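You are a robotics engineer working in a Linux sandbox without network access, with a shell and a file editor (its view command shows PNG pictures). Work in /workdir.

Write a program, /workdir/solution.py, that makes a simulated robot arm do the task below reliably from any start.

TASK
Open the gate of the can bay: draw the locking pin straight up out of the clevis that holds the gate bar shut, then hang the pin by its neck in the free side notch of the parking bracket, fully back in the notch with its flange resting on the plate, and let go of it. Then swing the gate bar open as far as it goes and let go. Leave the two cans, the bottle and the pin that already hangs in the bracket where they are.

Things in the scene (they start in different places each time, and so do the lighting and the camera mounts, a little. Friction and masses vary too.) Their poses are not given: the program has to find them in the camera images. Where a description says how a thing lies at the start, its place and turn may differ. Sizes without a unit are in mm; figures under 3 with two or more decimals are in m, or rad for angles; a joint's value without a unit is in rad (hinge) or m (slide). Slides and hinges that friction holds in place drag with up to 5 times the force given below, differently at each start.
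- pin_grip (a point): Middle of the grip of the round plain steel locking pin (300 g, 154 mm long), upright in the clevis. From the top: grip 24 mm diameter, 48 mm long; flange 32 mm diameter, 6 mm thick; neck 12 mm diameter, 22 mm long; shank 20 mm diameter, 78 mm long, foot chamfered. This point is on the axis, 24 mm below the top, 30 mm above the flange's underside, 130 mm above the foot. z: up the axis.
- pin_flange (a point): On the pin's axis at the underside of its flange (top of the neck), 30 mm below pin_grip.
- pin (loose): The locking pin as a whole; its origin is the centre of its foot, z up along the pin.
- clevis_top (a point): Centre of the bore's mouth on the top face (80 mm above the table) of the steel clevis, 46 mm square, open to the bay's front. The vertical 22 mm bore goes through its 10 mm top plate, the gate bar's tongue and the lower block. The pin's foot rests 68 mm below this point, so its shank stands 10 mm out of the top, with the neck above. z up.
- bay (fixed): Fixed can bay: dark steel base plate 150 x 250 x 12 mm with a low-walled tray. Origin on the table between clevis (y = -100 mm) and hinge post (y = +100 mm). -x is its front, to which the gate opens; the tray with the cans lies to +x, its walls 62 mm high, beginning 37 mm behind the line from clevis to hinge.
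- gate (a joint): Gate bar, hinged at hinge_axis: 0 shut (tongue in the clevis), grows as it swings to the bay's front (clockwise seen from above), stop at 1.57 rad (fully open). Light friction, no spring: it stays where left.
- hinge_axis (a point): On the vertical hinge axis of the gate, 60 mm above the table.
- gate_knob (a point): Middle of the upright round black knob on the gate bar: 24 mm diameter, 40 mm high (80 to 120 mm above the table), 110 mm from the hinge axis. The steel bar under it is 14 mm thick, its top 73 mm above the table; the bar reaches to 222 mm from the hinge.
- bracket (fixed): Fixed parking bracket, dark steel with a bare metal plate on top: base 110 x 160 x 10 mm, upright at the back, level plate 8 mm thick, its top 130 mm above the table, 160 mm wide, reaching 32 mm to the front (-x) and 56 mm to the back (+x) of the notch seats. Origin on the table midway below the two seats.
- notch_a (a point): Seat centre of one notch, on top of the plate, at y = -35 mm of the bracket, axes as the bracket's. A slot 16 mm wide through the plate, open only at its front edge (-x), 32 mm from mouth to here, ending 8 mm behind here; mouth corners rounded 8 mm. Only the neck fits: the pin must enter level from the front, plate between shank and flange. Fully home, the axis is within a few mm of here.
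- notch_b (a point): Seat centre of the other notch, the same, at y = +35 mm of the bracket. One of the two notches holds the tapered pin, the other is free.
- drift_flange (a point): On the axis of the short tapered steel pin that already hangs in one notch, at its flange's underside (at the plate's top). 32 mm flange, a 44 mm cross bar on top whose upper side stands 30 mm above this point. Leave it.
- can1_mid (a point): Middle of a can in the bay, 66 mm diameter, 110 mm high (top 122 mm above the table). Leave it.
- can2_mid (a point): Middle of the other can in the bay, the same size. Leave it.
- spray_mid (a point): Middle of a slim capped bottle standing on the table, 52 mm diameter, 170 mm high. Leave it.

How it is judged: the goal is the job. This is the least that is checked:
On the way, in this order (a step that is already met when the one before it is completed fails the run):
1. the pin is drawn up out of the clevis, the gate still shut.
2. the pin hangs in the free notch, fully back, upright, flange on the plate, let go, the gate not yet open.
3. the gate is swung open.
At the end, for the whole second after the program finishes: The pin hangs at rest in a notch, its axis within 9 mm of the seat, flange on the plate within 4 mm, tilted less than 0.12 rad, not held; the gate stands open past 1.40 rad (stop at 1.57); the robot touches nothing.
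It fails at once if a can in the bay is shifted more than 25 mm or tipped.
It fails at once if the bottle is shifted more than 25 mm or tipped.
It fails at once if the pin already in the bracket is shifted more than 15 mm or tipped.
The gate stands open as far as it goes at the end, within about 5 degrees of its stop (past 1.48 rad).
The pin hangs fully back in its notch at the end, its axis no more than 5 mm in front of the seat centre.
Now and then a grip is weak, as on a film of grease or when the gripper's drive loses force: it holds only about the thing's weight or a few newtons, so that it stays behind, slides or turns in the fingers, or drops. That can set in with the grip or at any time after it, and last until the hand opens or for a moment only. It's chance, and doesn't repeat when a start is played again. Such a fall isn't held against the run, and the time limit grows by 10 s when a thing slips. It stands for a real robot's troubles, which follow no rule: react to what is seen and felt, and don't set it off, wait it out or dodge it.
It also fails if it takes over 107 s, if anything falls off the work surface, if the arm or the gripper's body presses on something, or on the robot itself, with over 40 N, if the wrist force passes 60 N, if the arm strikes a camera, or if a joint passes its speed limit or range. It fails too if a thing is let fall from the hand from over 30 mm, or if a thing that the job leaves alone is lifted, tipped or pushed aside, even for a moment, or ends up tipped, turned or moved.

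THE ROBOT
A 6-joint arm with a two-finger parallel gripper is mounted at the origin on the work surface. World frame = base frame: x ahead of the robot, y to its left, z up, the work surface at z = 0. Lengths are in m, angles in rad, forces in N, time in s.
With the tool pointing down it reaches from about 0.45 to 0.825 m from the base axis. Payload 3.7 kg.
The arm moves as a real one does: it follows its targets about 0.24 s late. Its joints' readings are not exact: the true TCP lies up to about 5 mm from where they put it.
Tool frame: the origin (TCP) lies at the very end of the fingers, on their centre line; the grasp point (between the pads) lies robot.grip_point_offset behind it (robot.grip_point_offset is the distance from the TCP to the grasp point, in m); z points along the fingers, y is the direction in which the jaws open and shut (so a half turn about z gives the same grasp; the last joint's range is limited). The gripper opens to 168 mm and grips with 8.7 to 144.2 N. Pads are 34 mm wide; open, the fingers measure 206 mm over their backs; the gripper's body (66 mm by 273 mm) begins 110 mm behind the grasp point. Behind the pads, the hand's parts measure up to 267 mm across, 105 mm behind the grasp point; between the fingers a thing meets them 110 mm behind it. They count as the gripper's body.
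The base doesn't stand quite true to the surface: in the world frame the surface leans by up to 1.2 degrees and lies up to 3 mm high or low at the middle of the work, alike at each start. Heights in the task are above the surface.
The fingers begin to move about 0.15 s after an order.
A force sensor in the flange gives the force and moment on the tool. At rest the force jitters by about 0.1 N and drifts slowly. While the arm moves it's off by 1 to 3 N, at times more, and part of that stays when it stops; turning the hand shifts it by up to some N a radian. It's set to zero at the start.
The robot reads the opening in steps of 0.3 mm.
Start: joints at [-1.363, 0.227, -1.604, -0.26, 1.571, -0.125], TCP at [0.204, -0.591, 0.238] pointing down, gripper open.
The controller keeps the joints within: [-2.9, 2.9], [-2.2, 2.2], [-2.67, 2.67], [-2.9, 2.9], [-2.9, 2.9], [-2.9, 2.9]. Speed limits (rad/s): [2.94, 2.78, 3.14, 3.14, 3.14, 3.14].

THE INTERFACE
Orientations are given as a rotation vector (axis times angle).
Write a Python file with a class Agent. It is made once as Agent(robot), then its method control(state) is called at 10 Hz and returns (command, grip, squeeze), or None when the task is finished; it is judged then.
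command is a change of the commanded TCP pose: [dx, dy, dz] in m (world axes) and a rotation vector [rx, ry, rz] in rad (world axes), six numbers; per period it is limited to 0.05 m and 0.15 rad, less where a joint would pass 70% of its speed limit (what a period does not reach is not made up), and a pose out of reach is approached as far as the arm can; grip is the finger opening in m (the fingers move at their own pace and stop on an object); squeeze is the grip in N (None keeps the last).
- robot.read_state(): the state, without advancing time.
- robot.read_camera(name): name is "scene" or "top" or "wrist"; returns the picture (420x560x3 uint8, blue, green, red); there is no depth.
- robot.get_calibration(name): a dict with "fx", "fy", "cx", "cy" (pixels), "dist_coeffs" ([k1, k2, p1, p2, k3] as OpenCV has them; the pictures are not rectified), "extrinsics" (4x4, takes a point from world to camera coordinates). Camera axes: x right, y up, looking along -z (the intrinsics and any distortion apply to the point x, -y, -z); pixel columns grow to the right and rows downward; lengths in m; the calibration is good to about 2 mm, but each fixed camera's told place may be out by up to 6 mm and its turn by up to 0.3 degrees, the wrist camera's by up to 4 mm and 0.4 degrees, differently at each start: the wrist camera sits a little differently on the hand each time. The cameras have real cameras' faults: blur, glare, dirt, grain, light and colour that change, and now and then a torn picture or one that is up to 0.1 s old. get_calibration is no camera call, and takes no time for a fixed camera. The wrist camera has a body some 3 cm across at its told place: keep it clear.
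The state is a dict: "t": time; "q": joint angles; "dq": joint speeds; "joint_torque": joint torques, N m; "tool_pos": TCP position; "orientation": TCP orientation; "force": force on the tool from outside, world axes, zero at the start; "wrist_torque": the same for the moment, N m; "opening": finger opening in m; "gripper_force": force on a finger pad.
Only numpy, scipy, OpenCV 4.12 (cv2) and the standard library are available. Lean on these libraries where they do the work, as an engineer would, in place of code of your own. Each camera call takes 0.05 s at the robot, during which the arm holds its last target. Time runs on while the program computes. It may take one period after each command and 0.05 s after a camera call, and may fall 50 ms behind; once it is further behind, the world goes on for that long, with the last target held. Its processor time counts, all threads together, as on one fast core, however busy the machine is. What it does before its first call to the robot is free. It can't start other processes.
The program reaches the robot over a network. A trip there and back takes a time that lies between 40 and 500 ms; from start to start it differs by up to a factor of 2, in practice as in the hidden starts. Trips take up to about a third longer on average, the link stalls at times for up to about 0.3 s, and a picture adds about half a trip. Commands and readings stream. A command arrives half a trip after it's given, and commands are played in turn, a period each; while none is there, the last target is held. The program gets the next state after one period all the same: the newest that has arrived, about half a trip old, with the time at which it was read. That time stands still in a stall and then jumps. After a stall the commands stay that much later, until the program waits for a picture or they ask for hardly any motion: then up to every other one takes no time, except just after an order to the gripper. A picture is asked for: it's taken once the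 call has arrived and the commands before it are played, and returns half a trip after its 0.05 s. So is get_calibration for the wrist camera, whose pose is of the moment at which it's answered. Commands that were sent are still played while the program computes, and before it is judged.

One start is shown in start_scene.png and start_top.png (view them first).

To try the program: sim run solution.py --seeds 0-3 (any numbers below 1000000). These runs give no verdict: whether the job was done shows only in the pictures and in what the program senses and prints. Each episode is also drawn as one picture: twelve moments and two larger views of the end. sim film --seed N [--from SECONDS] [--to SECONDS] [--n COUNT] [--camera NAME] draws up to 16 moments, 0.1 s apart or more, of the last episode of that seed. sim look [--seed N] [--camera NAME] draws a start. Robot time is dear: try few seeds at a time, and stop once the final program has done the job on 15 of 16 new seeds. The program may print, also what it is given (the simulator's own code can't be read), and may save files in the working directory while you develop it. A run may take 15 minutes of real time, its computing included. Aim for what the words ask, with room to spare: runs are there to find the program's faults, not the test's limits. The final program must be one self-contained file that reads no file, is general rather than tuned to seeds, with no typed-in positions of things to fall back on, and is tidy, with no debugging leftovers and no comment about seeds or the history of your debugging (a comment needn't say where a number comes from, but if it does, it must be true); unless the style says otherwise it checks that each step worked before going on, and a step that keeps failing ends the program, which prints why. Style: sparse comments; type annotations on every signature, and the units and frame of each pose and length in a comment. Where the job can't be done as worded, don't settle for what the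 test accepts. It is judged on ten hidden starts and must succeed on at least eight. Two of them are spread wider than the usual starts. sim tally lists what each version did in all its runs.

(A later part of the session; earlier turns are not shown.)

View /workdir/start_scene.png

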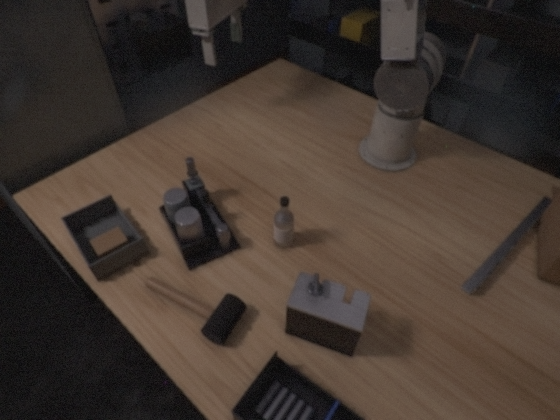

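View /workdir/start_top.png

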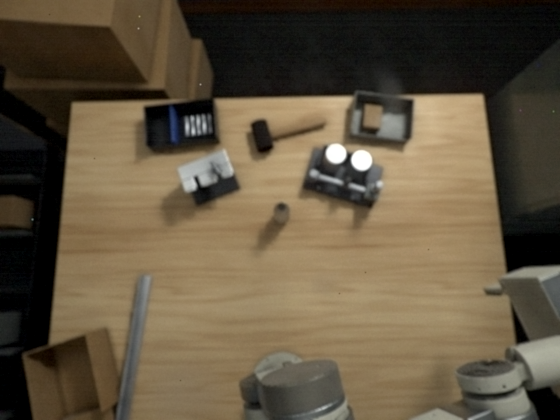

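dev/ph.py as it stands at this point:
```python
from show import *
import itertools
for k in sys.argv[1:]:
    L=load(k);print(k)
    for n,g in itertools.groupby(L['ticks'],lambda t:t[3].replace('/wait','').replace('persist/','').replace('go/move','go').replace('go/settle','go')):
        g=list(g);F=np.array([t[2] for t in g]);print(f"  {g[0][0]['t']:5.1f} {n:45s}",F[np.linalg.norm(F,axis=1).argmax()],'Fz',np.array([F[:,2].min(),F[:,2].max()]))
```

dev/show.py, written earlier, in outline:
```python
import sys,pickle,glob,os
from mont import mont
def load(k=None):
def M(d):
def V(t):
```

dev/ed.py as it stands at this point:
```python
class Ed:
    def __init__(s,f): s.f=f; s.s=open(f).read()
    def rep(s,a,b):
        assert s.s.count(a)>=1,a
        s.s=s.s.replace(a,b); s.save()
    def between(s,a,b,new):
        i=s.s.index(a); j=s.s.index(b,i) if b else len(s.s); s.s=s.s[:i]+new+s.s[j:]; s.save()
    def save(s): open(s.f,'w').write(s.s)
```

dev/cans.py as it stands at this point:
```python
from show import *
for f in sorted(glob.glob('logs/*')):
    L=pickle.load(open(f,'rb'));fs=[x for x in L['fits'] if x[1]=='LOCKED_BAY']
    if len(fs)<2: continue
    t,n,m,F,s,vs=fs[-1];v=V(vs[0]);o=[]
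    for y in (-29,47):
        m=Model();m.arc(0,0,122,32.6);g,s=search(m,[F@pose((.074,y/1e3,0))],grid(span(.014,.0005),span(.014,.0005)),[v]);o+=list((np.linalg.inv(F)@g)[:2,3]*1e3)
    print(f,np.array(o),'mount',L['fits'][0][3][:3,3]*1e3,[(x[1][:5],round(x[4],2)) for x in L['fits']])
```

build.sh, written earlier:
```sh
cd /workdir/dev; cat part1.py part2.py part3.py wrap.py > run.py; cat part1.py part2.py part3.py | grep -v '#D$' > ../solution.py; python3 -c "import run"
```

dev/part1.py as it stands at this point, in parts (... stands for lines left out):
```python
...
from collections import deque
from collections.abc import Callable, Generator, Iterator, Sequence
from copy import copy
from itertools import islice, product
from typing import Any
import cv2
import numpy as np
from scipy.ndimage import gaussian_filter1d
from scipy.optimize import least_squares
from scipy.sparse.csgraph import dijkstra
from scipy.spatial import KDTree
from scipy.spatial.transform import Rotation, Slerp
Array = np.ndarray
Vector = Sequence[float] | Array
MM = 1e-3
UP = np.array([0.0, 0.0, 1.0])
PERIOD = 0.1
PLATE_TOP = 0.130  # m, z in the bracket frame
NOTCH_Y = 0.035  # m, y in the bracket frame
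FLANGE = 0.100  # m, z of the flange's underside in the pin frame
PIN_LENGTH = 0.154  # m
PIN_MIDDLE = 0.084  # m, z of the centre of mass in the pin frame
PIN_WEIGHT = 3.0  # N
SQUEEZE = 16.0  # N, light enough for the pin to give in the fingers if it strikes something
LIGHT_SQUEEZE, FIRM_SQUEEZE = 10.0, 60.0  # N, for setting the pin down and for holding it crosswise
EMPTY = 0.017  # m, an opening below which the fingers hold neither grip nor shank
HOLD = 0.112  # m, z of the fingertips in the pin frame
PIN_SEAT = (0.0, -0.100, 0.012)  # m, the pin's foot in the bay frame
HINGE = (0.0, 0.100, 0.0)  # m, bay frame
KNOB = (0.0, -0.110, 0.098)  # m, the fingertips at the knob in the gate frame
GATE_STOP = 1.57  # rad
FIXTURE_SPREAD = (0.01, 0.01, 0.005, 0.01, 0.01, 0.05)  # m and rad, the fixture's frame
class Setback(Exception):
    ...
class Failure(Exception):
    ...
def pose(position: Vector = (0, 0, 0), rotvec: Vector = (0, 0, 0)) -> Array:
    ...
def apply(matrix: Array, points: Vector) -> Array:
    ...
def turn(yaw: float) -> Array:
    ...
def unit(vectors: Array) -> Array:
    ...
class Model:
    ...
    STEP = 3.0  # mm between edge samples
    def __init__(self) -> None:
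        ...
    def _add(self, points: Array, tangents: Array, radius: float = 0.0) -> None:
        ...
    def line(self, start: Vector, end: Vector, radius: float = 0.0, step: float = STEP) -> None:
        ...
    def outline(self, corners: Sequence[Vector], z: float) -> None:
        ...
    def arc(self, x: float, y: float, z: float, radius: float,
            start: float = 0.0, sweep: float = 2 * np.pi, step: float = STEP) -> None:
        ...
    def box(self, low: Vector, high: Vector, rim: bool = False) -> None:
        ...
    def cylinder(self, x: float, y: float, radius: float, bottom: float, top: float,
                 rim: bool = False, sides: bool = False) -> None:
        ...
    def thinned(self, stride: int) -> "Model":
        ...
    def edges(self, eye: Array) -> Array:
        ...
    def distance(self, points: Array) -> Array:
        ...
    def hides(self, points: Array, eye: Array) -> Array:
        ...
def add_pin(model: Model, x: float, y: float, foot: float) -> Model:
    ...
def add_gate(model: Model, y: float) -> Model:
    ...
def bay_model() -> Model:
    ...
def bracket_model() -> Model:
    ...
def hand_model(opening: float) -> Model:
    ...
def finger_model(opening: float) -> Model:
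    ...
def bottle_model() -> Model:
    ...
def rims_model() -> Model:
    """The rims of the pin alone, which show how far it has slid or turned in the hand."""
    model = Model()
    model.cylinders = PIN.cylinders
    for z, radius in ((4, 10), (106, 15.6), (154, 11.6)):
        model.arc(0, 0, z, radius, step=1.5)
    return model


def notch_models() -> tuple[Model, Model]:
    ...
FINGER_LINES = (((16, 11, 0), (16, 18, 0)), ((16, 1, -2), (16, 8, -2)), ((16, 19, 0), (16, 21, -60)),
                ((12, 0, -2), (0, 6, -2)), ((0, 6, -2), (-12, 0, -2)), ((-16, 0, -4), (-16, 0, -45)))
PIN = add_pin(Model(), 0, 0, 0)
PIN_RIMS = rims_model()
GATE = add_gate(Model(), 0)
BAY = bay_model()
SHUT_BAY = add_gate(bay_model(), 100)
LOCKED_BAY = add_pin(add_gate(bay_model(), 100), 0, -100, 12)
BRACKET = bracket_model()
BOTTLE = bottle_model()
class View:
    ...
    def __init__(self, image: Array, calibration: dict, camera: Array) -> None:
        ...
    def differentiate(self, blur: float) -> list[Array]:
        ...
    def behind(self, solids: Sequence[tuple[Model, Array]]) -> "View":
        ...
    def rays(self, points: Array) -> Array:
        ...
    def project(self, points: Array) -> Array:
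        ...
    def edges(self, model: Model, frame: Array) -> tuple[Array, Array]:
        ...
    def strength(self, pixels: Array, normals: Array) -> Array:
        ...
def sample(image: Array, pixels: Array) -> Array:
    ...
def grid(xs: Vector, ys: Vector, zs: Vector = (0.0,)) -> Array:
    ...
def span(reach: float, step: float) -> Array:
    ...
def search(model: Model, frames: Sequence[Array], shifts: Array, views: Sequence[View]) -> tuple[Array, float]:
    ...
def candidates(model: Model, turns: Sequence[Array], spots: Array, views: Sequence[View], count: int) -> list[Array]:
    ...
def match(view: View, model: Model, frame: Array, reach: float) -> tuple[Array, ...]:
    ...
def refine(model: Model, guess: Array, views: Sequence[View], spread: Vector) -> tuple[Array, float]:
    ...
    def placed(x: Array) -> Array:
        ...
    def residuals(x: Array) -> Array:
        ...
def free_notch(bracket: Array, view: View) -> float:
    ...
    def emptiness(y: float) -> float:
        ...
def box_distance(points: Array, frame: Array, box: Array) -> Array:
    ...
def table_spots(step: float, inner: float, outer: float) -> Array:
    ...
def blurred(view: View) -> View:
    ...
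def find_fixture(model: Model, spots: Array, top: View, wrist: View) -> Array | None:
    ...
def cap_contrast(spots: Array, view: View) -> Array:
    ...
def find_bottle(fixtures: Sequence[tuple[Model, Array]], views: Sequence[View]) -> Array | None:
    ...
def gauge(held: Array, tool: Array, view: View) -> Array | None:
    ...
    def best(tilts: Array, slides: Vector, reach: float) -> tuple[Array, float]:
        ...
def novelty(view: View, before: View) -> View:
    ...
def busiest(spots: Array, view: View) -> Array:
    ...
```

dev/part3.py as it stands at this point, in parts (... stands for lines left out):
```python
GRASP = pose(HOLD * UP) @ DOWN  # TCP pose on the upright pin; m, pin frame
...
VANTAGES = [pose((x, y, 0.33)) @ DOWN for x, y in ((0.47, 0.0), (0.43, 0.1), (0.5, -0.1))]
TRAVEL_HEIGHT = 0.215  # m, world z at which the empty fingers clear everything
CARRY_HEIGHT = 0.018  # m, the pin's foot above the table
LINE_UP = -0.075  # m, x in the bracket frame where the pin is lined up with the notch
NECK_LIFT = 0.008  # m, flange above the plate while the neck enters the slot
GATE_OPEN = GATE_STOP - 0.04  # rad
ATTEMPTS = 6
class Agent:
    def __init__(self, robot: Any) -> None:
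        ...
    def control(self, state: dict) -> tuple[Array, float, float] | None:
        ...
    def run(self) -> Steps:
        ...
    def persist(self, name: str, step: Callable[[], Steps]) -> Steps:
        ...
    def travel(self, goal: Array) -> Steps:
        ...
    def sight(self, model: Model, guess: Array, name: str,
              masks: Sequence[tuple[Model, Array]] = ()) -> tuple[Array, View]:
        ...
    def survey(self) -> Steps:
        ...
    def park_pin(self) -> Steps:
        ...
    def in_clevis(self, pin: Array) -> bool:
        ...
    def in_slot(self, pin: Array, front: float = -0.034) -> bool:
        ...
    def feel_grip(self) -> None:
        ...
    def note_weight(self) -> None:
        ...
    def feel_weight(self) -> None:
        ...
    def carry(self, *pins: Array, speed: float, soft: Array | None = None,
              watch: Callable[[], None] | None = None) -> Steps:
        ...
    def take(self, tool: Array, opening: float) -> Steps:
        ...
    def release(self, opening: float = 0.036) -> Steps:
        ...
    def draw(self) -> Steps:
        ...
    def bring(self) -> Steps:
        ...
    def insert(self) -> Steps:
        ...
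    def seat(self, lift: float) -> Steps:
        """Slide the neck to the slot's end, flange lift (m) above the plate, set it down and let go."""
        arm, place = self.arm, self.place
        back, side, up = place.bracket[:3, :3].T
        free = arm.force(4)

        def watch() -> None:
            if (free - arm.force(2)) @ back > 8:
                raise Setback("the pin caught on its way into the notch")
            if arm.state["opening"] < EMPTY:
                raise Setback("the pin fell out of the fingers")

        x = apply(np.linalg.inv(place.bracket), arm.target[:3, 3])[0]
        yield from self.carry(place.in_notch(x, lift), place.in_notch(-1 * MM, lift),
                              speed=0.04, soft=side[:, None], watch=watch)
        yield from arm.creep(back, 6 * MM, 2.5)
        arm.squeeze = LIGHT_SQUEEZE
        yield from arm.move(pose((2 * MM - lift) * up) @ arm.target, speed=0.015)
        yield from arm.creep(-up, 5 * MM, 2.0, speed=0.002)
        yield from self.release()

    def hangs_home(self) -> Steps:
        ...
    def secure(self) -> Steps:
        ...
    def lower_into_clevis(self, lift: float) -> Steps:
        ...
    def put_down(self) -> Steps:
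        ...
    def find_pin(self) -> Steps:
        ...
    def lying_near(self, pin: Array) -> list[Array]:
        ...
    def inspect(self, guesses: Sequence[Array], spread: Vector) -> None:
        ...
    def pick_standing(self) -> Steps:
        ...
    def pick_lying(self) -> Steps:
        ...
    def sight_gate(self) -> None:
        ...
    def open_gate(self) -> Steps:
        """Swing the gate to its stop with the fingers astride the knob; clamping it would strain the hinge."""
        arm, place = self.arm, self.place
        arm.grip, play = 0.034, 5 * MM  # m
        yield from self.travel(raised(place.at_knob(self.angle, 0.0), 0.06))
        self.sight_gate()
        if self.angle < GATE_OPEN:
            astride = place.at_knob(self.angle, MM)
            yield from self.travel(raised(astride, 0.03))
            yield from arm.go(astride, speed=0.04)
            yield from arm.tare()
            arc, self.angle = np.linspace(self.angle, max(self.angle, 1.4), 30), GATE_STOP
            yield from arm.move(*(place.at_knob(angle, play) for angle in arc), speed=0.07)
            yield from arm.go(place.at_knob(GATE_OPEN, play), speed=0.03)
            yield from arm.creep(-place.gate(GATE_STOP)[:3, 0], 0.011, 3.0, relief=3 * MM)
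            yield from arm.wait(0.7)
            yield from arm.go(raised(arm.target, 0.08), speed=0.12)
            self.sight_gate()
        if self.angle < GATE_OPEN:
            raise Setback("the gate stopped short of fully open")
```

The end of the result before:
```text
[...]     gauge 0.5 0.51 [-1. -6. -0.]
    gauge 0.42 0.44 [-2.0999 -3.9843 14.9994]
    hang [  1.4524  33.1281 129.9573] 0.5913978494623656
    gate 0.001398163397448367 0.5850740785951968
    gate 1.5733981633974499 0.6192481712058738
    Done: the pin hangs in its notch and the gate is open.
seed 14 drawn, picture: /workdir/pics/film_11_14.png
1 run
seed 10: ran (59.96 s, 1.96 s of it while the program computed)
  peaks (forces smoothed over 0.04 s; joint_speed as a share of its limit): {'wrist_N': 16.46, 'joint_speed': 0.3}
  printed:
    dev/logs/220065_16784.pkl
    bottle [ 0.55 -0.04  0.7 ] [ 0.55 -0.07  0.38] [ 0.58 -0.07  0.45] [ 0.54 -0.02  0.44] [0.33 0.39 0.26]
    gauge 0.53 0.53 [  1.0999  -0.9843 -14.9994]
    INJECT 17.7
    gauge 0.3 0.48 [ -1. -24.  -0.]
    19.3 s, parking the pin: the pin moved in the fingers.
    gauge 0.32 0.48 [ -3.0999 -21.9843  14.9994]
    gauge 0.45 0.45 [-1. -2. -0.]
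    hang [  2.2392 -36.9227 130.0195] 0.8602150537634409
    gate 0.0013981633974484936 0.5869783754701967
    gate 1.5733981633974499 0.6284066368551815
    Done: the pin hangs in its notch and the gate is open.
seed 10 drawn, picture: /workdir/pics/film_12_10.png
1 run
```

```bash
cd /workdir/dev; python3 ph.py 15570 | tail -22; cat > h.py <<'E'
from show import *
import show
held=np.linalg.inv(pose((0,0,HOLD),(np.pi,0,0)));S=[]
for f in sorted(glob.glob('logs/*')):
    L=pickle.load(open(f,'rb'))
    if 'mount' not in L: continue
    for t,im,c,cam in L['views']:
        st=min(L['ticks'],key=lambda k:abs(k[0]['t']-t))[0]
        if st['gripper_force']>5 and not('16784' in f and 18<t<23):
            v=View(im,c,cam);tool=cam@np.linalg.inv(L['mount']);v.masks=[(hand_model(st['opening']),tool)];S.append((v,tool))
print(len(S))
for z,rs in ((154,(11,11.3,11.6,11.9)),(106,(15,15.6,16.2)),(4,(9,9.5,10))):
  for r in rs:
    m=Model();m.cylinders=[c*(1,1,min(1,r/(c[2]*1e3)) if c[3]*1e3-1<=z<=c[4]*1e3+1 else 1,1,1) for c in PIN.cylinders];m.arc(0,0,z,r,step=1.5);o=[]
    for v,tool in S:
        f,s=search(m,[tool@held],grid(span(.003,.00025),span(.002,.00025))@tool[:3,:3].T,[v]);o.append([*(np.linalg.inv(tool)@f)[:2,3]*1e3,s*100])
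    print(z,r,np.median(o,0),np.std(o,0))
E
python3 h.py
```

```text
   20.5 park_pin/draw/move                            [ 2.6 -2.8 -5.8] Fz [-5.8  0.7]
   21.8 park_pin/draw/settle                          [ 0.3  0.2 -4.7] Fz [-4.7 -3.5]
   22.3 park_pin/draw/move                            [-0.1 -0.3 -3.7] Fz [-3.7 -2.7]
   23.5 park_pin/bring/carry/move                     [ 0.6 -1.4 -5.1] Fz [-5.1 -0.2]
   27.8 park_pin/bring/settle                         [-0.2  1.3 -3.4] Fz [-3.4 -2.7]
   28.4 park_pin/insert/carry/move                    [-0.7  0.3 -3.6] Fz [-3.6 -2.5]
   29.5 park_pin/insert/seat/carry/move               [ 0.5 -0.7 -3.4] Fz [-3.4 -2.4]
   31.0 park_pin/insert/seat/creep                    [-3.1 -0.7 -2.6] Fz [-3.3 -2.4]
   33.0 park_pin/insert/seat/move                     [-5.3 -1.0 -2.0] Fz [-3.9 -2.0]
   33.7 park_pin/insert/seat/creep                    [-9.9 -2.2 17.3] Fz [-2.6 17.3]
   33.9 park_pin/insert/seat/release/open             [-10.4  -2.7  21.6] Fz [ 0.5 21.6]
   34.3 park_pin/insert/seat/release/move             [ 1.2 -0.6  0.1] Fz [-0.4  1.0]
   35.5 park_pin/hangs_home/travel/go                 [ 0.3 -0.1  1.4] Fz [0.5 1.4]
   36.6 open_gate/travel/go                           [ 1.1 -2.5  2.1] Fz [-0.1  2.1]
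   41.2 open_gate/go                                  [ 0.0 -0.1  1.8] Fz [0.4 1.8]
   42.7 open_gate/tare                                [ 0.5 -0.2  1.0] Fz [0.8 1.0]
   43.0 open_gate/move                                [ 3.6 -0.8 -3.5] Fz [-3.5  1.7]
   45.5 open_gate/go                                  [ 0.9 -3.8 -0.7] Fz [-1.8  1.8]
   46.8 open_gate/creep                               [ 7.1 -8.7 -9.6] Fz [-9.6  1.3]
   48.5 open_gate                                     [ 16.1 -14.4 -19.5] Fz [-19.5   0.3]
   49.2 open_gate/go                                  [-0.2  0.3 -1.5] Fz [-1.5  0.8]
   50.9                                               [ 0.3 -0.2 -1.3] Fz [-1.3 -1.3]
15
154 11 [ 0.2  0.0 56.5] [0.8 0.3 6.0]
154 11.3 [ 0.2 -0.0 56.8] [0.8 0.3 6.4]
154 11.6 [ 0.3 -0.0 54.6] [0.8 0.4 6.5]
154 11.9 [ 0.5 -0.3 50.6] [0.7 0.8 6.8]
106 15 [ 0.7 -0.0 48.9] [1.2 0.9 9.3]
106 15.6 [ 0.0 -0.0 50.7] [ 0.8  0.8 10.3]
106 16.2 [-0.8 -0.0 50.4] [ 0.9  0.9 10.1]
4 9 [ 1.0  0.0 56.1] [ 1.5  0.6 12.8]
4 9.5 [ 0.5  0.0 58.1] [ 1.4  0.7 13.4]
4 10 [-0.0 -0.0 57.8] [ 1.3  0.6 13.2]
```

```bash
cd /workdir/dev; python3 - <<'E'
from ed import Ed
Ed('part1.py').rep("(154, 11.6)","(154, 11.3)")
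e=Ed('part3.py')
e.rep("0.011, 3.0, relief","0.010, 3.0, speed=0.002, relief")
e.rep("(2 * MM - lift)","(3 * MM - lift)");e.rep("arm.creep(-up, 5 * MM","arm.creep(-up, 6 * MM")
E
sh build.sh; cd ..; sim run dev/run.py --seeds 36-38; for s in 9 11 15 33; do sim run dev/run.py --seeds $s; done; cd dev; python3 cans.py | tail -12
```

```text
seed 36: ran (47.61 s, 1.7 s of it while the program computed)
  peaks (forces smoothed over 0.04 s; joint_speed as a share of its limit): {'wrist_N': 14.48, 'joint_speed': 0.29}
  printed:
    dev/logs/220343_18162.pkl
    bottle [ 0.46 -0.03  0.7 ] [ 0.47 -0.02  0.52] [ 0.47 -0.03  0.61] [ 0.57 -0.04  0.35] [ 0.48 -0.01  0.42]
    gauge 0.53 0.54 [  2.0999   1.0157 -14.9994]
    gauge 0.54 0.54 [ 0.  1. -0.]
    hang [  1.8676  33.3396 130.0118] 0.8043478260869565
    gate -0.0026018366025517712 0.6337148030598958
    gate 1.5733981633974499 0.6321998878761574
    Done: the pin hangs in its notch and the gate is open.
seed 37: ran (50.92 s, 1.52 s of it while the program computed)
  peaks (forces smoothed over 0.04 s; joint_speed as a share of its limit): {'wrist_N': 14.59, 'joint_speed': 0.46}
  printed:
    dev/logs/220343_18160.pkl
    bottle [0.47 0.02 0.71] [0.48 0.02 0.74] [0.48 0.02 0.7 ] [0.46 0.2  0.34] [0.73 0.03 0.29]
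    gauge 0.61 0.61 [  1.0999   0.0157 -14.9994]
    gauge 0.48 0.48 [-1.0999  4.0157 14.9994]
    hang [  2.0463  34.5199 129.9267] 0.9239130434782609
    gate -0.0026018366025516025 0.5199206882052951
    gate 1.5813981633974499 0.6456056948061343
    Done: the pin hangs in its notch and the gate is open.
seed 38: ran (37.13 s, 5.46 s of it while the program computed)
  peaks (forces smoothed over 0.04 s; joint_speed as a share of its limit): {'wrist_N': 3.98, 'joint_speed': 0.29}
  printed:
    dev/logs/220343_18161.pkl
    bottle [ 0.54 -0.01  0.74] [ 0.54 -0.01  0.7 ] [0.63 0.08 0.44] [0.72 0.05 0.36] [ 0.58 -0.19  0.43]
    gauge 0.49 0.49 [  1.0999   0.0157 -14.9994]
    16.0 s, parking the pin: the pin fell out of the fingers.
    found [ 0.3755 -0.3411  0.0075] [-0.9934  0.1009  0.0554] 0.02864659405671633
    21.0 s, parking the pin: the fallen pin is not found.
    found [0.6357 0.1968 0.0211] [0.5136 0.8553 0.0681] 0.030769757353342496
    24.2 s, parking the pin: the fallen pin is not found.
    found [0.6407 0.3082 0.0321] [ 0.9918 -0.0289 -0.1247] 0.0277475601150876
    27.3 s, parking the pin: the fallen pin is not found.
    found [ 0.6184 -0.5727  0.0077] [0.0404 0.997  0.0666] 0.029699989918912394
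    30.4 s, parking the pin: the fallen pin is not found.
    found [0.661  0.24   0.0115] [-0.0052 -0.0064  1.    ] 0.028549560830612813
    33.5 s, parking the pin: the fallen pin is not found.
    Stopped: parking the pin failed 6 times.
seed 36 drawn, picture: /workdir/pics/film_15_36.png
seed 37 drawn, picture: /workdir/pics/film_15_37.png
seed 38 drawn, picture: /workdir/pics/film_15_38.png
3 run
seed 9: ran (45.52 s, 1.37 s of it while the program computed)
  peaks (forces smoothed over 0.04 s; joint_speed as a share of its limit): {'wrist_N': 9.5, 'joint_speed': 0.5}
  printed:
    dev/logs/220395_21923.pkl
    bottle [0.4  0.08 0.75] [0.4  0.08 0.69] [0.56 0.09 0.37] [0.4  0.08 0.51] [0.72 0.03 0.23]
    gauge 0.5 0.5 [  1.0999   0.0157 -14.9994]
    gauge 0.46 0.46 [-1.0999  4.0157 14.9994]
    hang [  2.6433 -35.513  129.9965] 0.43478260869565216
    gate -0.002601836602551633 0.5542204680266204
    gate 1.5773981633974499 0.6252838134765625
    Done: the pin hangs in its notch and the gate is open.
seed 9 drawn, picture: /workdir/pics/film_16_9.png
1 run
seed 11: ran (58.9 s, 1.74 s of it while the program computed)
  peaks (forces smoothed over 0.04 s; joint_speed as a share of its limit): {'wrist_N': 12.17, 'joint_speed': 0.27}
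  printed:
    dev/logs/220425_23080.pkl
    bottle [ 0.47 -0.    0.68] [0.48 0.   0.49] [0.52 0.03 0.41] [0.33 0.45 0.3 ] [0.33 0.4  0.24]
    gauge 0.34 0.47 [ 1.  2. -0.]
    14.0 s, parking the pin: the pin slid in the fingers.
    gauge 0.53 0.51 [  1.0999   0.0157 -14.9994]
    gauge 0.62 0.61 [-1. -2. -0.]
    hang [  2.3206 -35.3385 130.0175] 0.6021505376344086
    gate 0.0013981633974483635 0.5771019829644097
    gate 1.5693981633974499 0.5806706746419271
    Done: the pin hangs in its notch and the gate is open.
seed 11 drawn, picture: /workdir/pics/film_17_11.png
1 run
seed 15: ran (48.68 s, 1.6 s of it while the program computed)
  peaks (forces smoothed over 0.04 s; joint_speed as a share of its limit): {'wrist_N': 23.65, 'joint_speed': 0.41}
  printed:
    dev/logs/220474_24345.pkl
    bottle [0.72 0.04 0.35] [0.72 0.02 0.35] [ 0.61 -0.04  0.57] [0.72 0.05 0.28] [0.33 0.45 0.35]
    gauge 0.46 0.46 [ 1.  2. -0.]
    gauge 0.39 0.39 [ 0. -1. -0.]
    hang [  1.2084 -37.4427 129.9775] 0.7282608695652174
    gate -0.0026018366025515834 0.5530891135886863
    gate 1.5693981633974499 0.500929938422309
    Done: the pin hangs in its notch and the gate is open.
seed 15 drawn, picture: /workdir/pics/film_18_15.png
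1 run
seed 33: ran (49.21 s, 1.57 s of it while the program computed)
  peaks (forces smoothed over 0.04 s; joint_speed as a share of its limit): {'wrist_N': 9.91, 'joint_speed': 0.35}
  printed:
    dev/logs/220506_25503.pkl
    bottle [0.61 0.01 0.64] [0.61 0.01 0.74] [0.62 0.01 0.71] [0.63 0.2  0.38] [0.62 0.02 0.56]
    gauge 0.53 0.52 [  1.0999  -1.9843 -14.9994]
    gauge 0.57 0.56 [-1. -3. -0.]
    hang [  1.6517  33.8139 130.0244] 0.7065217391304348
    gate -0.006601836602551659 0.602458021375868
    gate 1.5773981633974499 0.6011898938347312
    Done: the pin hangs in its notch and the gate is open.
seed 33 drawn, picture: /workdir/pics/film_19_33.png
1 run
logs/219514_10804.pkl [ 75.6 -35.1  76.1  47.9] mount [-1.7 -0.1 -0.1] [('other', 1.0), ('LOCKE', 0.84), ('BRACK', 0.96), ('LOCKE', 0.84), ('PIN', 0.5)]
logs/219868_12025.pkl [ 75.4 -32.8  74.9  40.5] mount [ 1.9 -1.1  2.8] [('other', 0.96), ('LOCKE', 0.87), ('BRACK', 0.92), ('LOCKE', 0.84), ('PIN', 0.57), ('PIN', 0.7), ('BRACK', 0.89), ('BRACK', 0.91), ('PIN', 0.78), ('BAY', 0.93), ('BAY', 0.96)]
logs/219868_12026.pkl [ 75.2 -34.0  74.0  47.0] mount [ 1.3 -1.2 -2.1] [('other', 1.0), ('LOCKE', 0.92), ('BRACK', 0.84), ('LOCKE', 0.84), ('PIN', 0.71), ('PIN', 0.74), ('PIN', 0.93), ('BRACK', 0.85), ('BRACK', 0.91), ('PIN', 0.67), ('BAY', 0.96), ('BAY', 0.94)]
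logs/220029_15570.pkl [ 74.8 -35.0  77.0  53.9] mount [-0.5 -0.3 -0.9] [('other', 0.97), ('LOCKE', 0.9), ('LOCKE', 0.89), ('BRACK', 0.87), ('BRACK', 0.83), ('LOCKE', 0.86), ('LOCKE', 0.86), ('BRACK', 0.85), ('BRACK', 0.89), ('PIN', 0.59), ('BAY', 0.95), ('BAY', 0.86)]
logs/220065_16784.pkl [ 76.5 -32.9  75.5  41.7] mount [-1.1 -3.8  1.6] [('other', 0.98), ('LOCKE', 0.85), ('LOCKE', 0.83), ('BRACK', 0.95), ('BRACK', 0.91), ('LOCKE', 0.89), ('BRACK', 0.93), ('PIN', 0.94), ('BRACK', 0.9), ('BRACK', 0.9), ('PIN', 0.86), ('BAY', 0.89), ('BAY', 0.97)]
logs/220343_18160.pkl [ 74.9 -33.4  75.2  45.7] mount [ 0.5 -1.7  2.0] [('other', 1.0), ('LOCKE', 0.86), ('LOCKE', 0.84), ('BRACK', 0.87), ('BRACK', 0.87), ('LOCKE', 0.88), ('BRACK', 0.81), ('BRACK', 0.92), ('PIN', 0.92), ('BAY', 0.94), ('BAY', 0.94)]
logs/220343_18161.pkl [ 75.7 -35.2  73.3  44.0] mount [-1.0 -0.3 -1.3] [('other', 0.99), ('LOCKE', 0.91), ('LOCKE', 0.92), ('BRACK', 0.86), ('BRACK', 0.8), ('LOCKE', 0.89)]
logs/220343_18162.pkl [ 75.2 -35.0  73.4  43.0] mount [2.1 0.4 1.8] [('other', 0.99), ('LOCKE', 0.85), ('LOCKE', 0.82), ('BRACK', 0.89), ('BRACK', 0.86), ('LOCKE', 0.92), ('BRACK', 0.86), ('BRACK', 0.91), ('PIN', 0.8), ('BAY', 0.92), ('BAY', 0.94)]
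logs/220395_21923.pkl [ 75.5 -32.5  74.0  44.0] mount [ 1.6  0.8 -1.5] [('other', 1.0), ('LOCKE', 0.88), ('LOCKE', 0.87), ('BRACK', 0.95), ('BRACK', 0.94), ('LOCKE', 0.79), ('BRACK', 0.85), ('BRACK', 0.88), ('PIN', 0.43), ('BAY', 0.96), ('BAY', 0.96)]
logs/220425_23080.pkl [ 76.1 -35.3  74.2  50.0] mount [-2.1  0.9  0.6] [('other', 0.97), ('LOCKE', 0.82), ('LOCKE', 0.82), ('BRACK', 0.85), ('BRACK', 0.73), ('LOCKE', 0.89), ('LOCKE', 0.86), ('BRACK', 0.87), ('BRACK', 0.88), ('PIN', 0.6), ('BAY', 0.92), ('BAY', 0.96)]
logs/220474_24345.pkl [ 75.7 -36.2  72.8  45.3] mount [ 1.1 -4.8 -2.5] [('other', 1.0), ('LOCKE', 0.94), ('LOCKE', 0.93), ('BRACK', 0.9), ('BRACK', 0.87), ('LOCKE', 0.88), ('BRACK', 0.9), ('BRACK', 0.87), ('PIN', 0.73), ('BAY', 0.94), ('BAY', 0.94)]
logs/220506_25503.pkl [ 74.7 -36.5  71.5  45.9] mount [ 4.9 -1.1  0.4] [('other', 0.99), ('LOCKE', 0.88), ('LOCKE', 0.88), ('BRACK', 0.85), ('BRACK', 0.75), ('LOCKE', 0.88), ('BRACK', 0.85), ('BRACK', 0.91), ('PIN', 0.71), ('BAY', 0.95), ('BAY', 0.96)]
```

```bash
cd /workdir/dev; python3 show.py ticks 18161 11.5 17; python3 show.py views 18161; cd ..; sim film --seed 38 --from 15.2 --to 17.5 --n 12; cp $(ls -t pics/part* | head -1) dev/t.png
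```

View /workdir/dev/t.png

View /workdir/pics/film_15_38.png

```text
11.5 persist/park_pin/draw/take/tare/wait [684.7 112.4 123.3] e [-0.2  0.2 -0.9] F [ 0.2 -0.4  0.3] o 40.1 0
11.7 persist/park_pin/draw/take/close/wait [684.6 112.4 122.9] e [-0.1  0.2 -0.5] F [ 0.1 -0.2 -0.1] o 40.1 0
11.7 persist/park_pin/draw/take/close/wait [684.6 112.4 122.7] e [-0.1  0.2 -0.3] F [ 0.1  0.1 -0.0] o 40.1 0
11.8 persist/park_pin/draw/take/close/wait [684.5 112.4 122.6] e [-0.1  0.2 -0.2] F [ 0.1  0.0 -0.0] o 40.1 0
12.0 persist/park_pin/draw/take/close/wait [684.5 112.4 122.6] e [-0.1  0.2 -0.2] F [-0.0 -0.1 -0.2] o 40.1 0
12.1 persist/park_pin/draw/take/close/wait [684.5 112.4 122.6] e [-0.1  0.2 -0.2] F [-0.2  0.1 -0.3] o 40.1 0
12.2 persist/park_pin/draw/take/close/wait [684.5 112.4 122.6] e [-0.0  0.2 -0.2] F [ 0.2  0.0 -0.4] o 31.6 0
12.3 persist/park_pin/draw/take/close/wait [684.5 112.4 122.6] e [-0.0  0.1 -0.2] F [-0.0 -0.2  0.0] o 23.7 16
12.3 persist/park_pin/draw/take/close/wait [684.5 112.4 122.6] e [-0.0  0.1 -0.2] F [-0.1 -0.2 -0.3] o 23.7 16
12.4 persist/park_pin/draw/move [684.5 112.4 122.6] e [-0.1  0.1  1.2] F [-0.2  0.1  0.3] o 23.7 16
12.5 persist/park_pin/draw/move [684.5 112.4 122.6] e [-0.1  0.1  5.3] F [ 0.1 -0.1 -0.1] o 23.7 16
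12.7 persist/park_pin/draw/move [684.5 112.4 122.6] e [-0.1  0.0 10.8] F [-0.0  0.2  0.1] o 23.7 16
12.7 persist/park_pin/draw/move [684.5 112.4 122.6] e [-0.2 -0.1 16.2] F [-0.1 -0.1 -0.1] o 23.7 16
12.8 persist/park_pin/draw/move [684.5 112.4 122.6] e [-0.2 -0.1 21.7] F [-0.3  0.2  0.1] o 23.7 16
12.9 persist/park_pin/draw/move [684.2 112.4 122.5] e [-0.0 -0.2 27.1] F [ 0.5 -0.3  2.4] o 23.7 16
13.1 persist/park_pin/draw/move [683.0 112.3 123.4] e [ 1.2 -0.2 31.7] F [ 1.8  0.3 -4.4] o 23.7 16
13.2 persist/park_pin/draw/move [683.5 112.4 128.1] e [ 0.7 -0.3 32.5] F [-0.0  0.3 -2.8] o 23.7 16
13.2 persist/park_pin/draw/move [684.0 112.4 134.2] e [ 0.1 -0.4 31.9] F [ 0.5  0.2 -2.2] o 23.7 16
13.3 persist/park_pin/draw/move [684.3 112.4 139.1] e [-0.2 -0.5 32.4] F [ 0.1  1.0 -2.6] o 23.7 16
13.5 persist/park_pin/draw/move [684.3 112.4 145.9] e [-0.3 -0.5 31.1] F [-0.5  0.9 -2.9] o 23.7 16
13.5 persist/park_pin/draw/move [684.2 112.4 150.3] e [-0.3 -0.6 30.8] F [ 0.1  0.4 -3.1] o 23.7 16
13.6 persist/park_pin/draw/move [684.2 112.4 154.7] e [-0.2 -0.6 27.7] F [-0.5  0.4 -3.5] o 23.7 16
13.8 persist/park_pin/draw/settle/wait [684.2 112.4 161.5] e [-0.2 -0.6 20.9] F [-0.2  0.7 -2.9] o 23.7 16
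13.9 persist/park_pin/draw/settle/wait [684.1 112.1 167.4] e [-0.2 -0.4 14.9] F [-0.4 -0.0 -3.7] o 23.7 16
13.9 persist/park_pin/draw/settle/wait [684.2 112.0 171.1] e [-0.2 -0.2 11.3] F [-0.0  0.4 -3.4] o 23.7 16
14.1 persist/park_pin/draw/settle/wait [684.3 111.8 177.2] e [-0.3 -0.0  5.2] F [ 0.5  0.6 -3.1] o 23.7 16
14.2 persist/park_pin/draw/settle/wait [684.3 111.7 180.3] e [-0.3  0.1  2.1] F [ 0.3  0.7 -2.9] o 23.7 16
14.2 persist/park_pin/draw/settle/wait [684.1 111.7 181.5] e [-0.2  0.1  0.9] F [ 0.0  0.2 -3.1] o 23.7 16
14.3 persist/park_pin/draw/move [683.9 111.6 181.7] e [0.0 0.1 1.9] F [ 0.2  0.3 -3.2] o 23.7 16
14.9 persist/park_pin/draw/move [684.0 111.6 182.5] e [-0.1  0.1  4.9] F [ 0.3  0.4 -2.8] o 23.7 16
15.1 persist/park_pin/draw/move [684.0 111.6 182.5] e [-0.1  0.0  9.9] F [ 0.2  0.3 -2.9] o 23.7 16
15.2 persist/park_pin/draw/move [684.0 111.6 182.5] e [-0.1 -0.0 14.9] F [ 0.2  0.4 -3.3] o 23.7 16
15.2 persist/park_pin/draw/move [683.9 111.6 182.8] e [-0.1 -0.1 19.6] F [ 0.1  0.7 -3.4] o 23.7 16
15.3 persist/park_pin/draw/move [683.8 111.6 184.2] e [ 0.0 -0.2 23.2] F [-0.2  1.0 -3.5] o 23.7 16
15.4 persist/park_pin/draw/move [683.8 111.6 187.4] e [-0.1 -0.2 23.7] F [ 0.4  0.5 -3.6] o 23.7 16
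15.6 persist/park_pin/draw/move [684.0 111.5 192.4] e [-0.3 -0.1 20.0] F [ 0.5  0.0 -3.8] o 23.7 16
15.7 persist/park_pin/bring/carry/move [684.1 111.4 197.6] e [-1.2 -0.4 14.7] F [-0.3  0.4 -3.5] o 23.7 16
15.8 persist/park_pin/bring/carry/move [684.0 111.4 202.4] e [-4.9 -1.8  9.9] F [ 0.0  0.4 -2.8] o 23.7 16
15.8 persist/park_pin/bring/carry/move [684.1 111.3 206.7] e [-13.2  -5.1   5.7] F [-0.1  0.1 -1.9] o 23.7 16
16.0 persist/halt/wait [684.2 111.3 210.3] e [-13.3  -5.0   2.1] F [0.0 0.5 0.5] o 10.6 0
16.1 persist/halt/wait [683.8 111.1 211.8] e [-12.9  -4.9   0.6] F [ 0.0  0.4 -0.9] o 1.2 0
16.1 persist/halt/wait [682.5 110.6 212.6] e [-11.6  -4.3  -0.2] F [0.9 0.6 0.5] o 0.6 0
16.2 persist/halt/wait [678.3 109.3 211.8] e [-7.4 -3.0  0.6] F [-0.0  0.3 -0.1] o 0.6 0
16.4 persist/halt/wait [674.0 107.6 212.8] e [-3.1 -1.3 -0.4] F [-0.3 -0.3 -0.7] o 0.6 0
16.5 persist/halt/wait [672.6 106.7 214.0] e [-1.6 -0.4 -1.6] F [0.3 0.2 1.1] o 0.6 0
16.6 persist/halt/wait [671.7 106.4 213.2] e [-0.8 -0.1 -0.8] F [0.9 0.8 0.7] o 0.6 0
16.6 persist/halt/wait [671.2 106.3 212.4] e [-0.3 -0.0 -0.0] F [0.3 1.0 0.1] o 0.6 0
16.7 persist/halt/wait [671.0 106.3 212.1] e [-0.1  0.0  0.3] F [0.3 0.7 0.2] o 0.6 0
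16.9 persist/park_pin/secure/release/open/wait [671.0 106.2 212.2] e [-0.1  0.1  0.2] F [0.9 1.2 0.3] o 0.6 0
16.9 persist/park_pin/secure/release/open/wait [671.0 106.2 212.3] e [-0.1  0.1  0.0] F [0.8 0.7 0.4] o 0.6 0
picture: /workdir/pics/part_0_38.png
```

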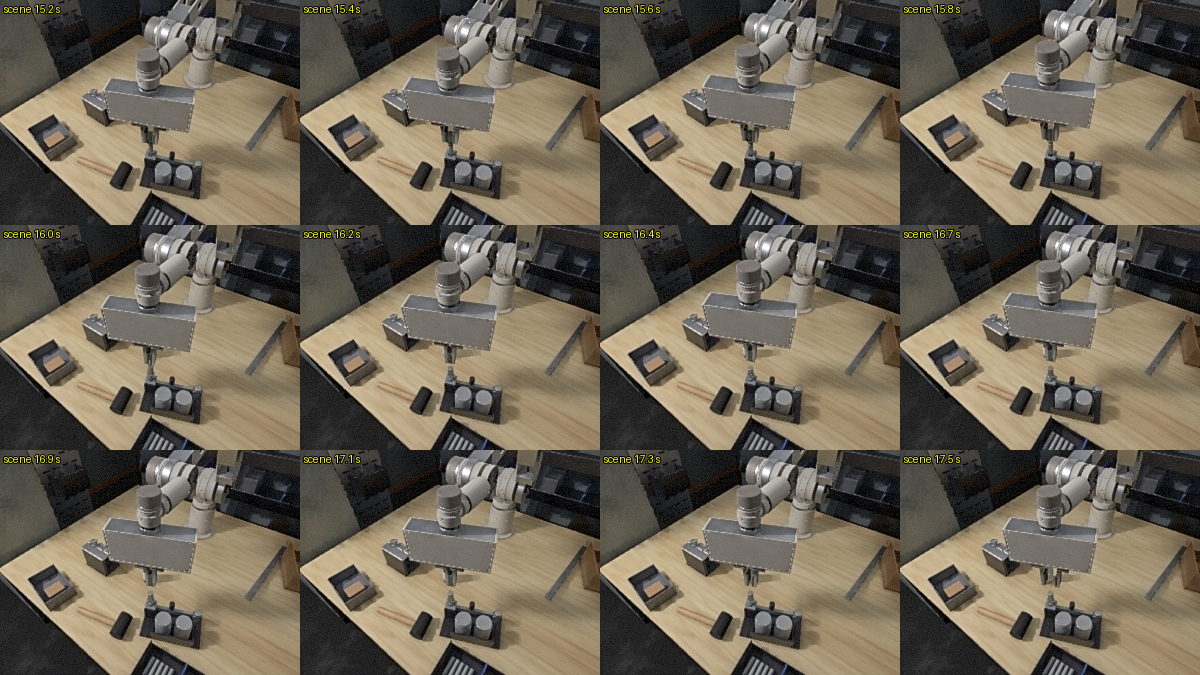

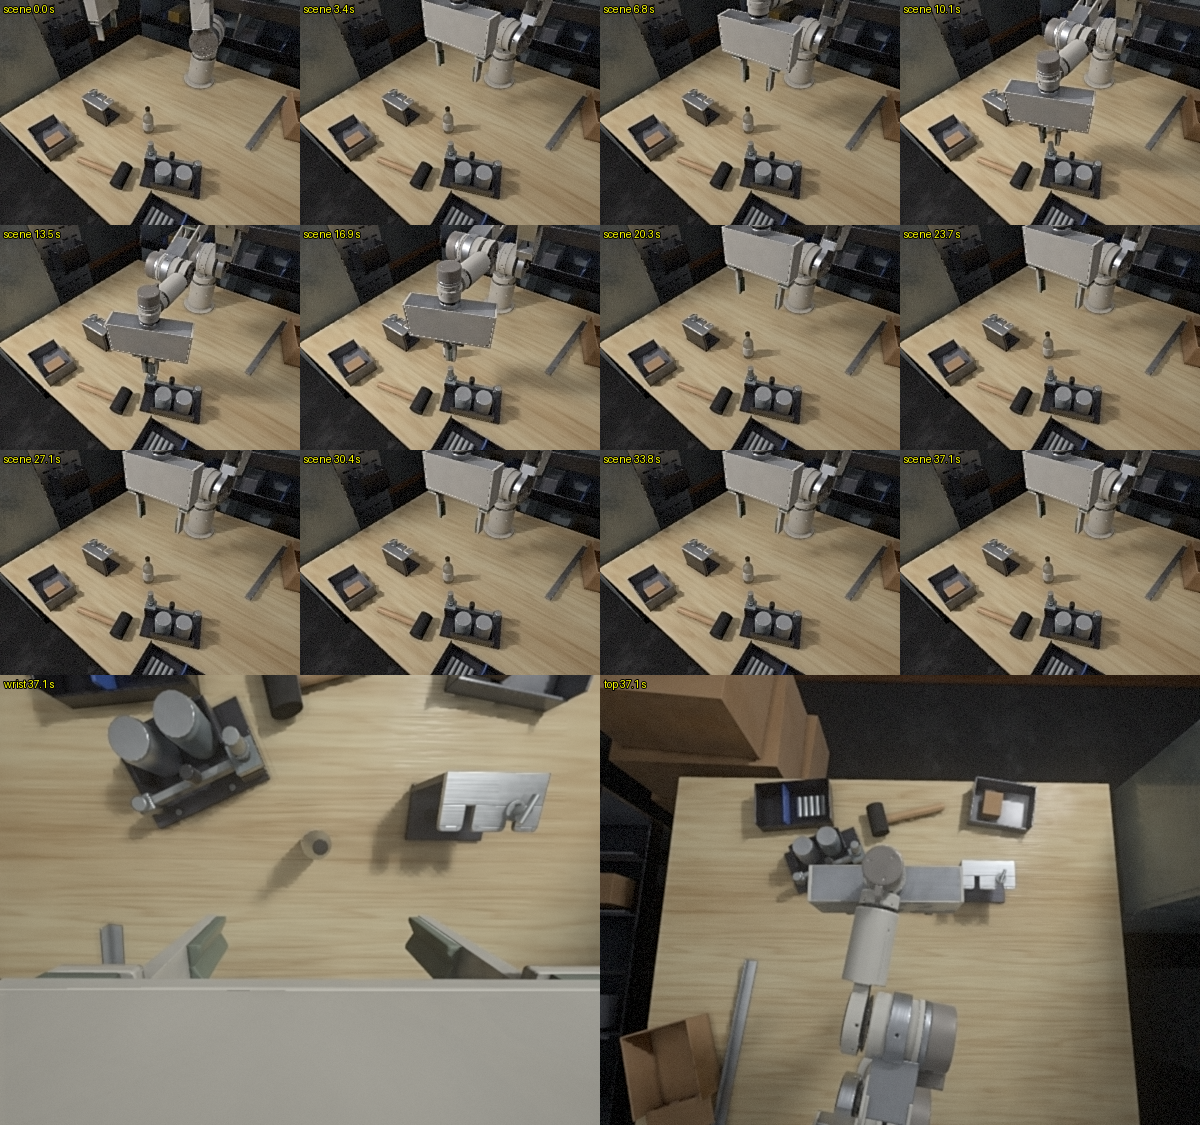

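```bash
cd /workdir/dev; cat > i.py <<'E'
from show import *
held=np.linalg.inv(pose((0,0,HOLD),(np.pi,0,0)));ims=[]
L=load('23080')
for t,im,c,cam in L['views']:
    st=min(L['ticks'],key=lambda k:abs(k[0]['t']-t))[0]
    if st['gripper_force']>5:
        v=View(im,c,cam);tool=cam@np.linalg.inv(L['mount']);v.masks=[(hand_model(st['opening']),tool)];ims.append(draw(v,PIN_RIMS,tool@held,k=4));gauge(held,tool,v)
L=load('21923');x=[f for f in L['fits'] if f[1]=='PIN'][0];ims.append(draw(V(x[5][0]),PIN.thinned(4),x[3],k=5))
L=load('24345')
for i in (2,3):
    t,im,c,cam=L['views'][i];ims.append(draw(View(im,dict(c,dist_coeffs=np.zeros(5)),cam),BOTTLE.thinned(3),pose(L['place']['bottle']),k=4))
cv2.imwrite('t.png',mont(ims,3))
E
python3 i.py
```

View /workdir/dev/t.png

```text
gauge 0.53 0.52 [  1.1  -1.0 -15.0]
gauge 0.62 0.61 [-1.0 -2.0 -0.0]
```

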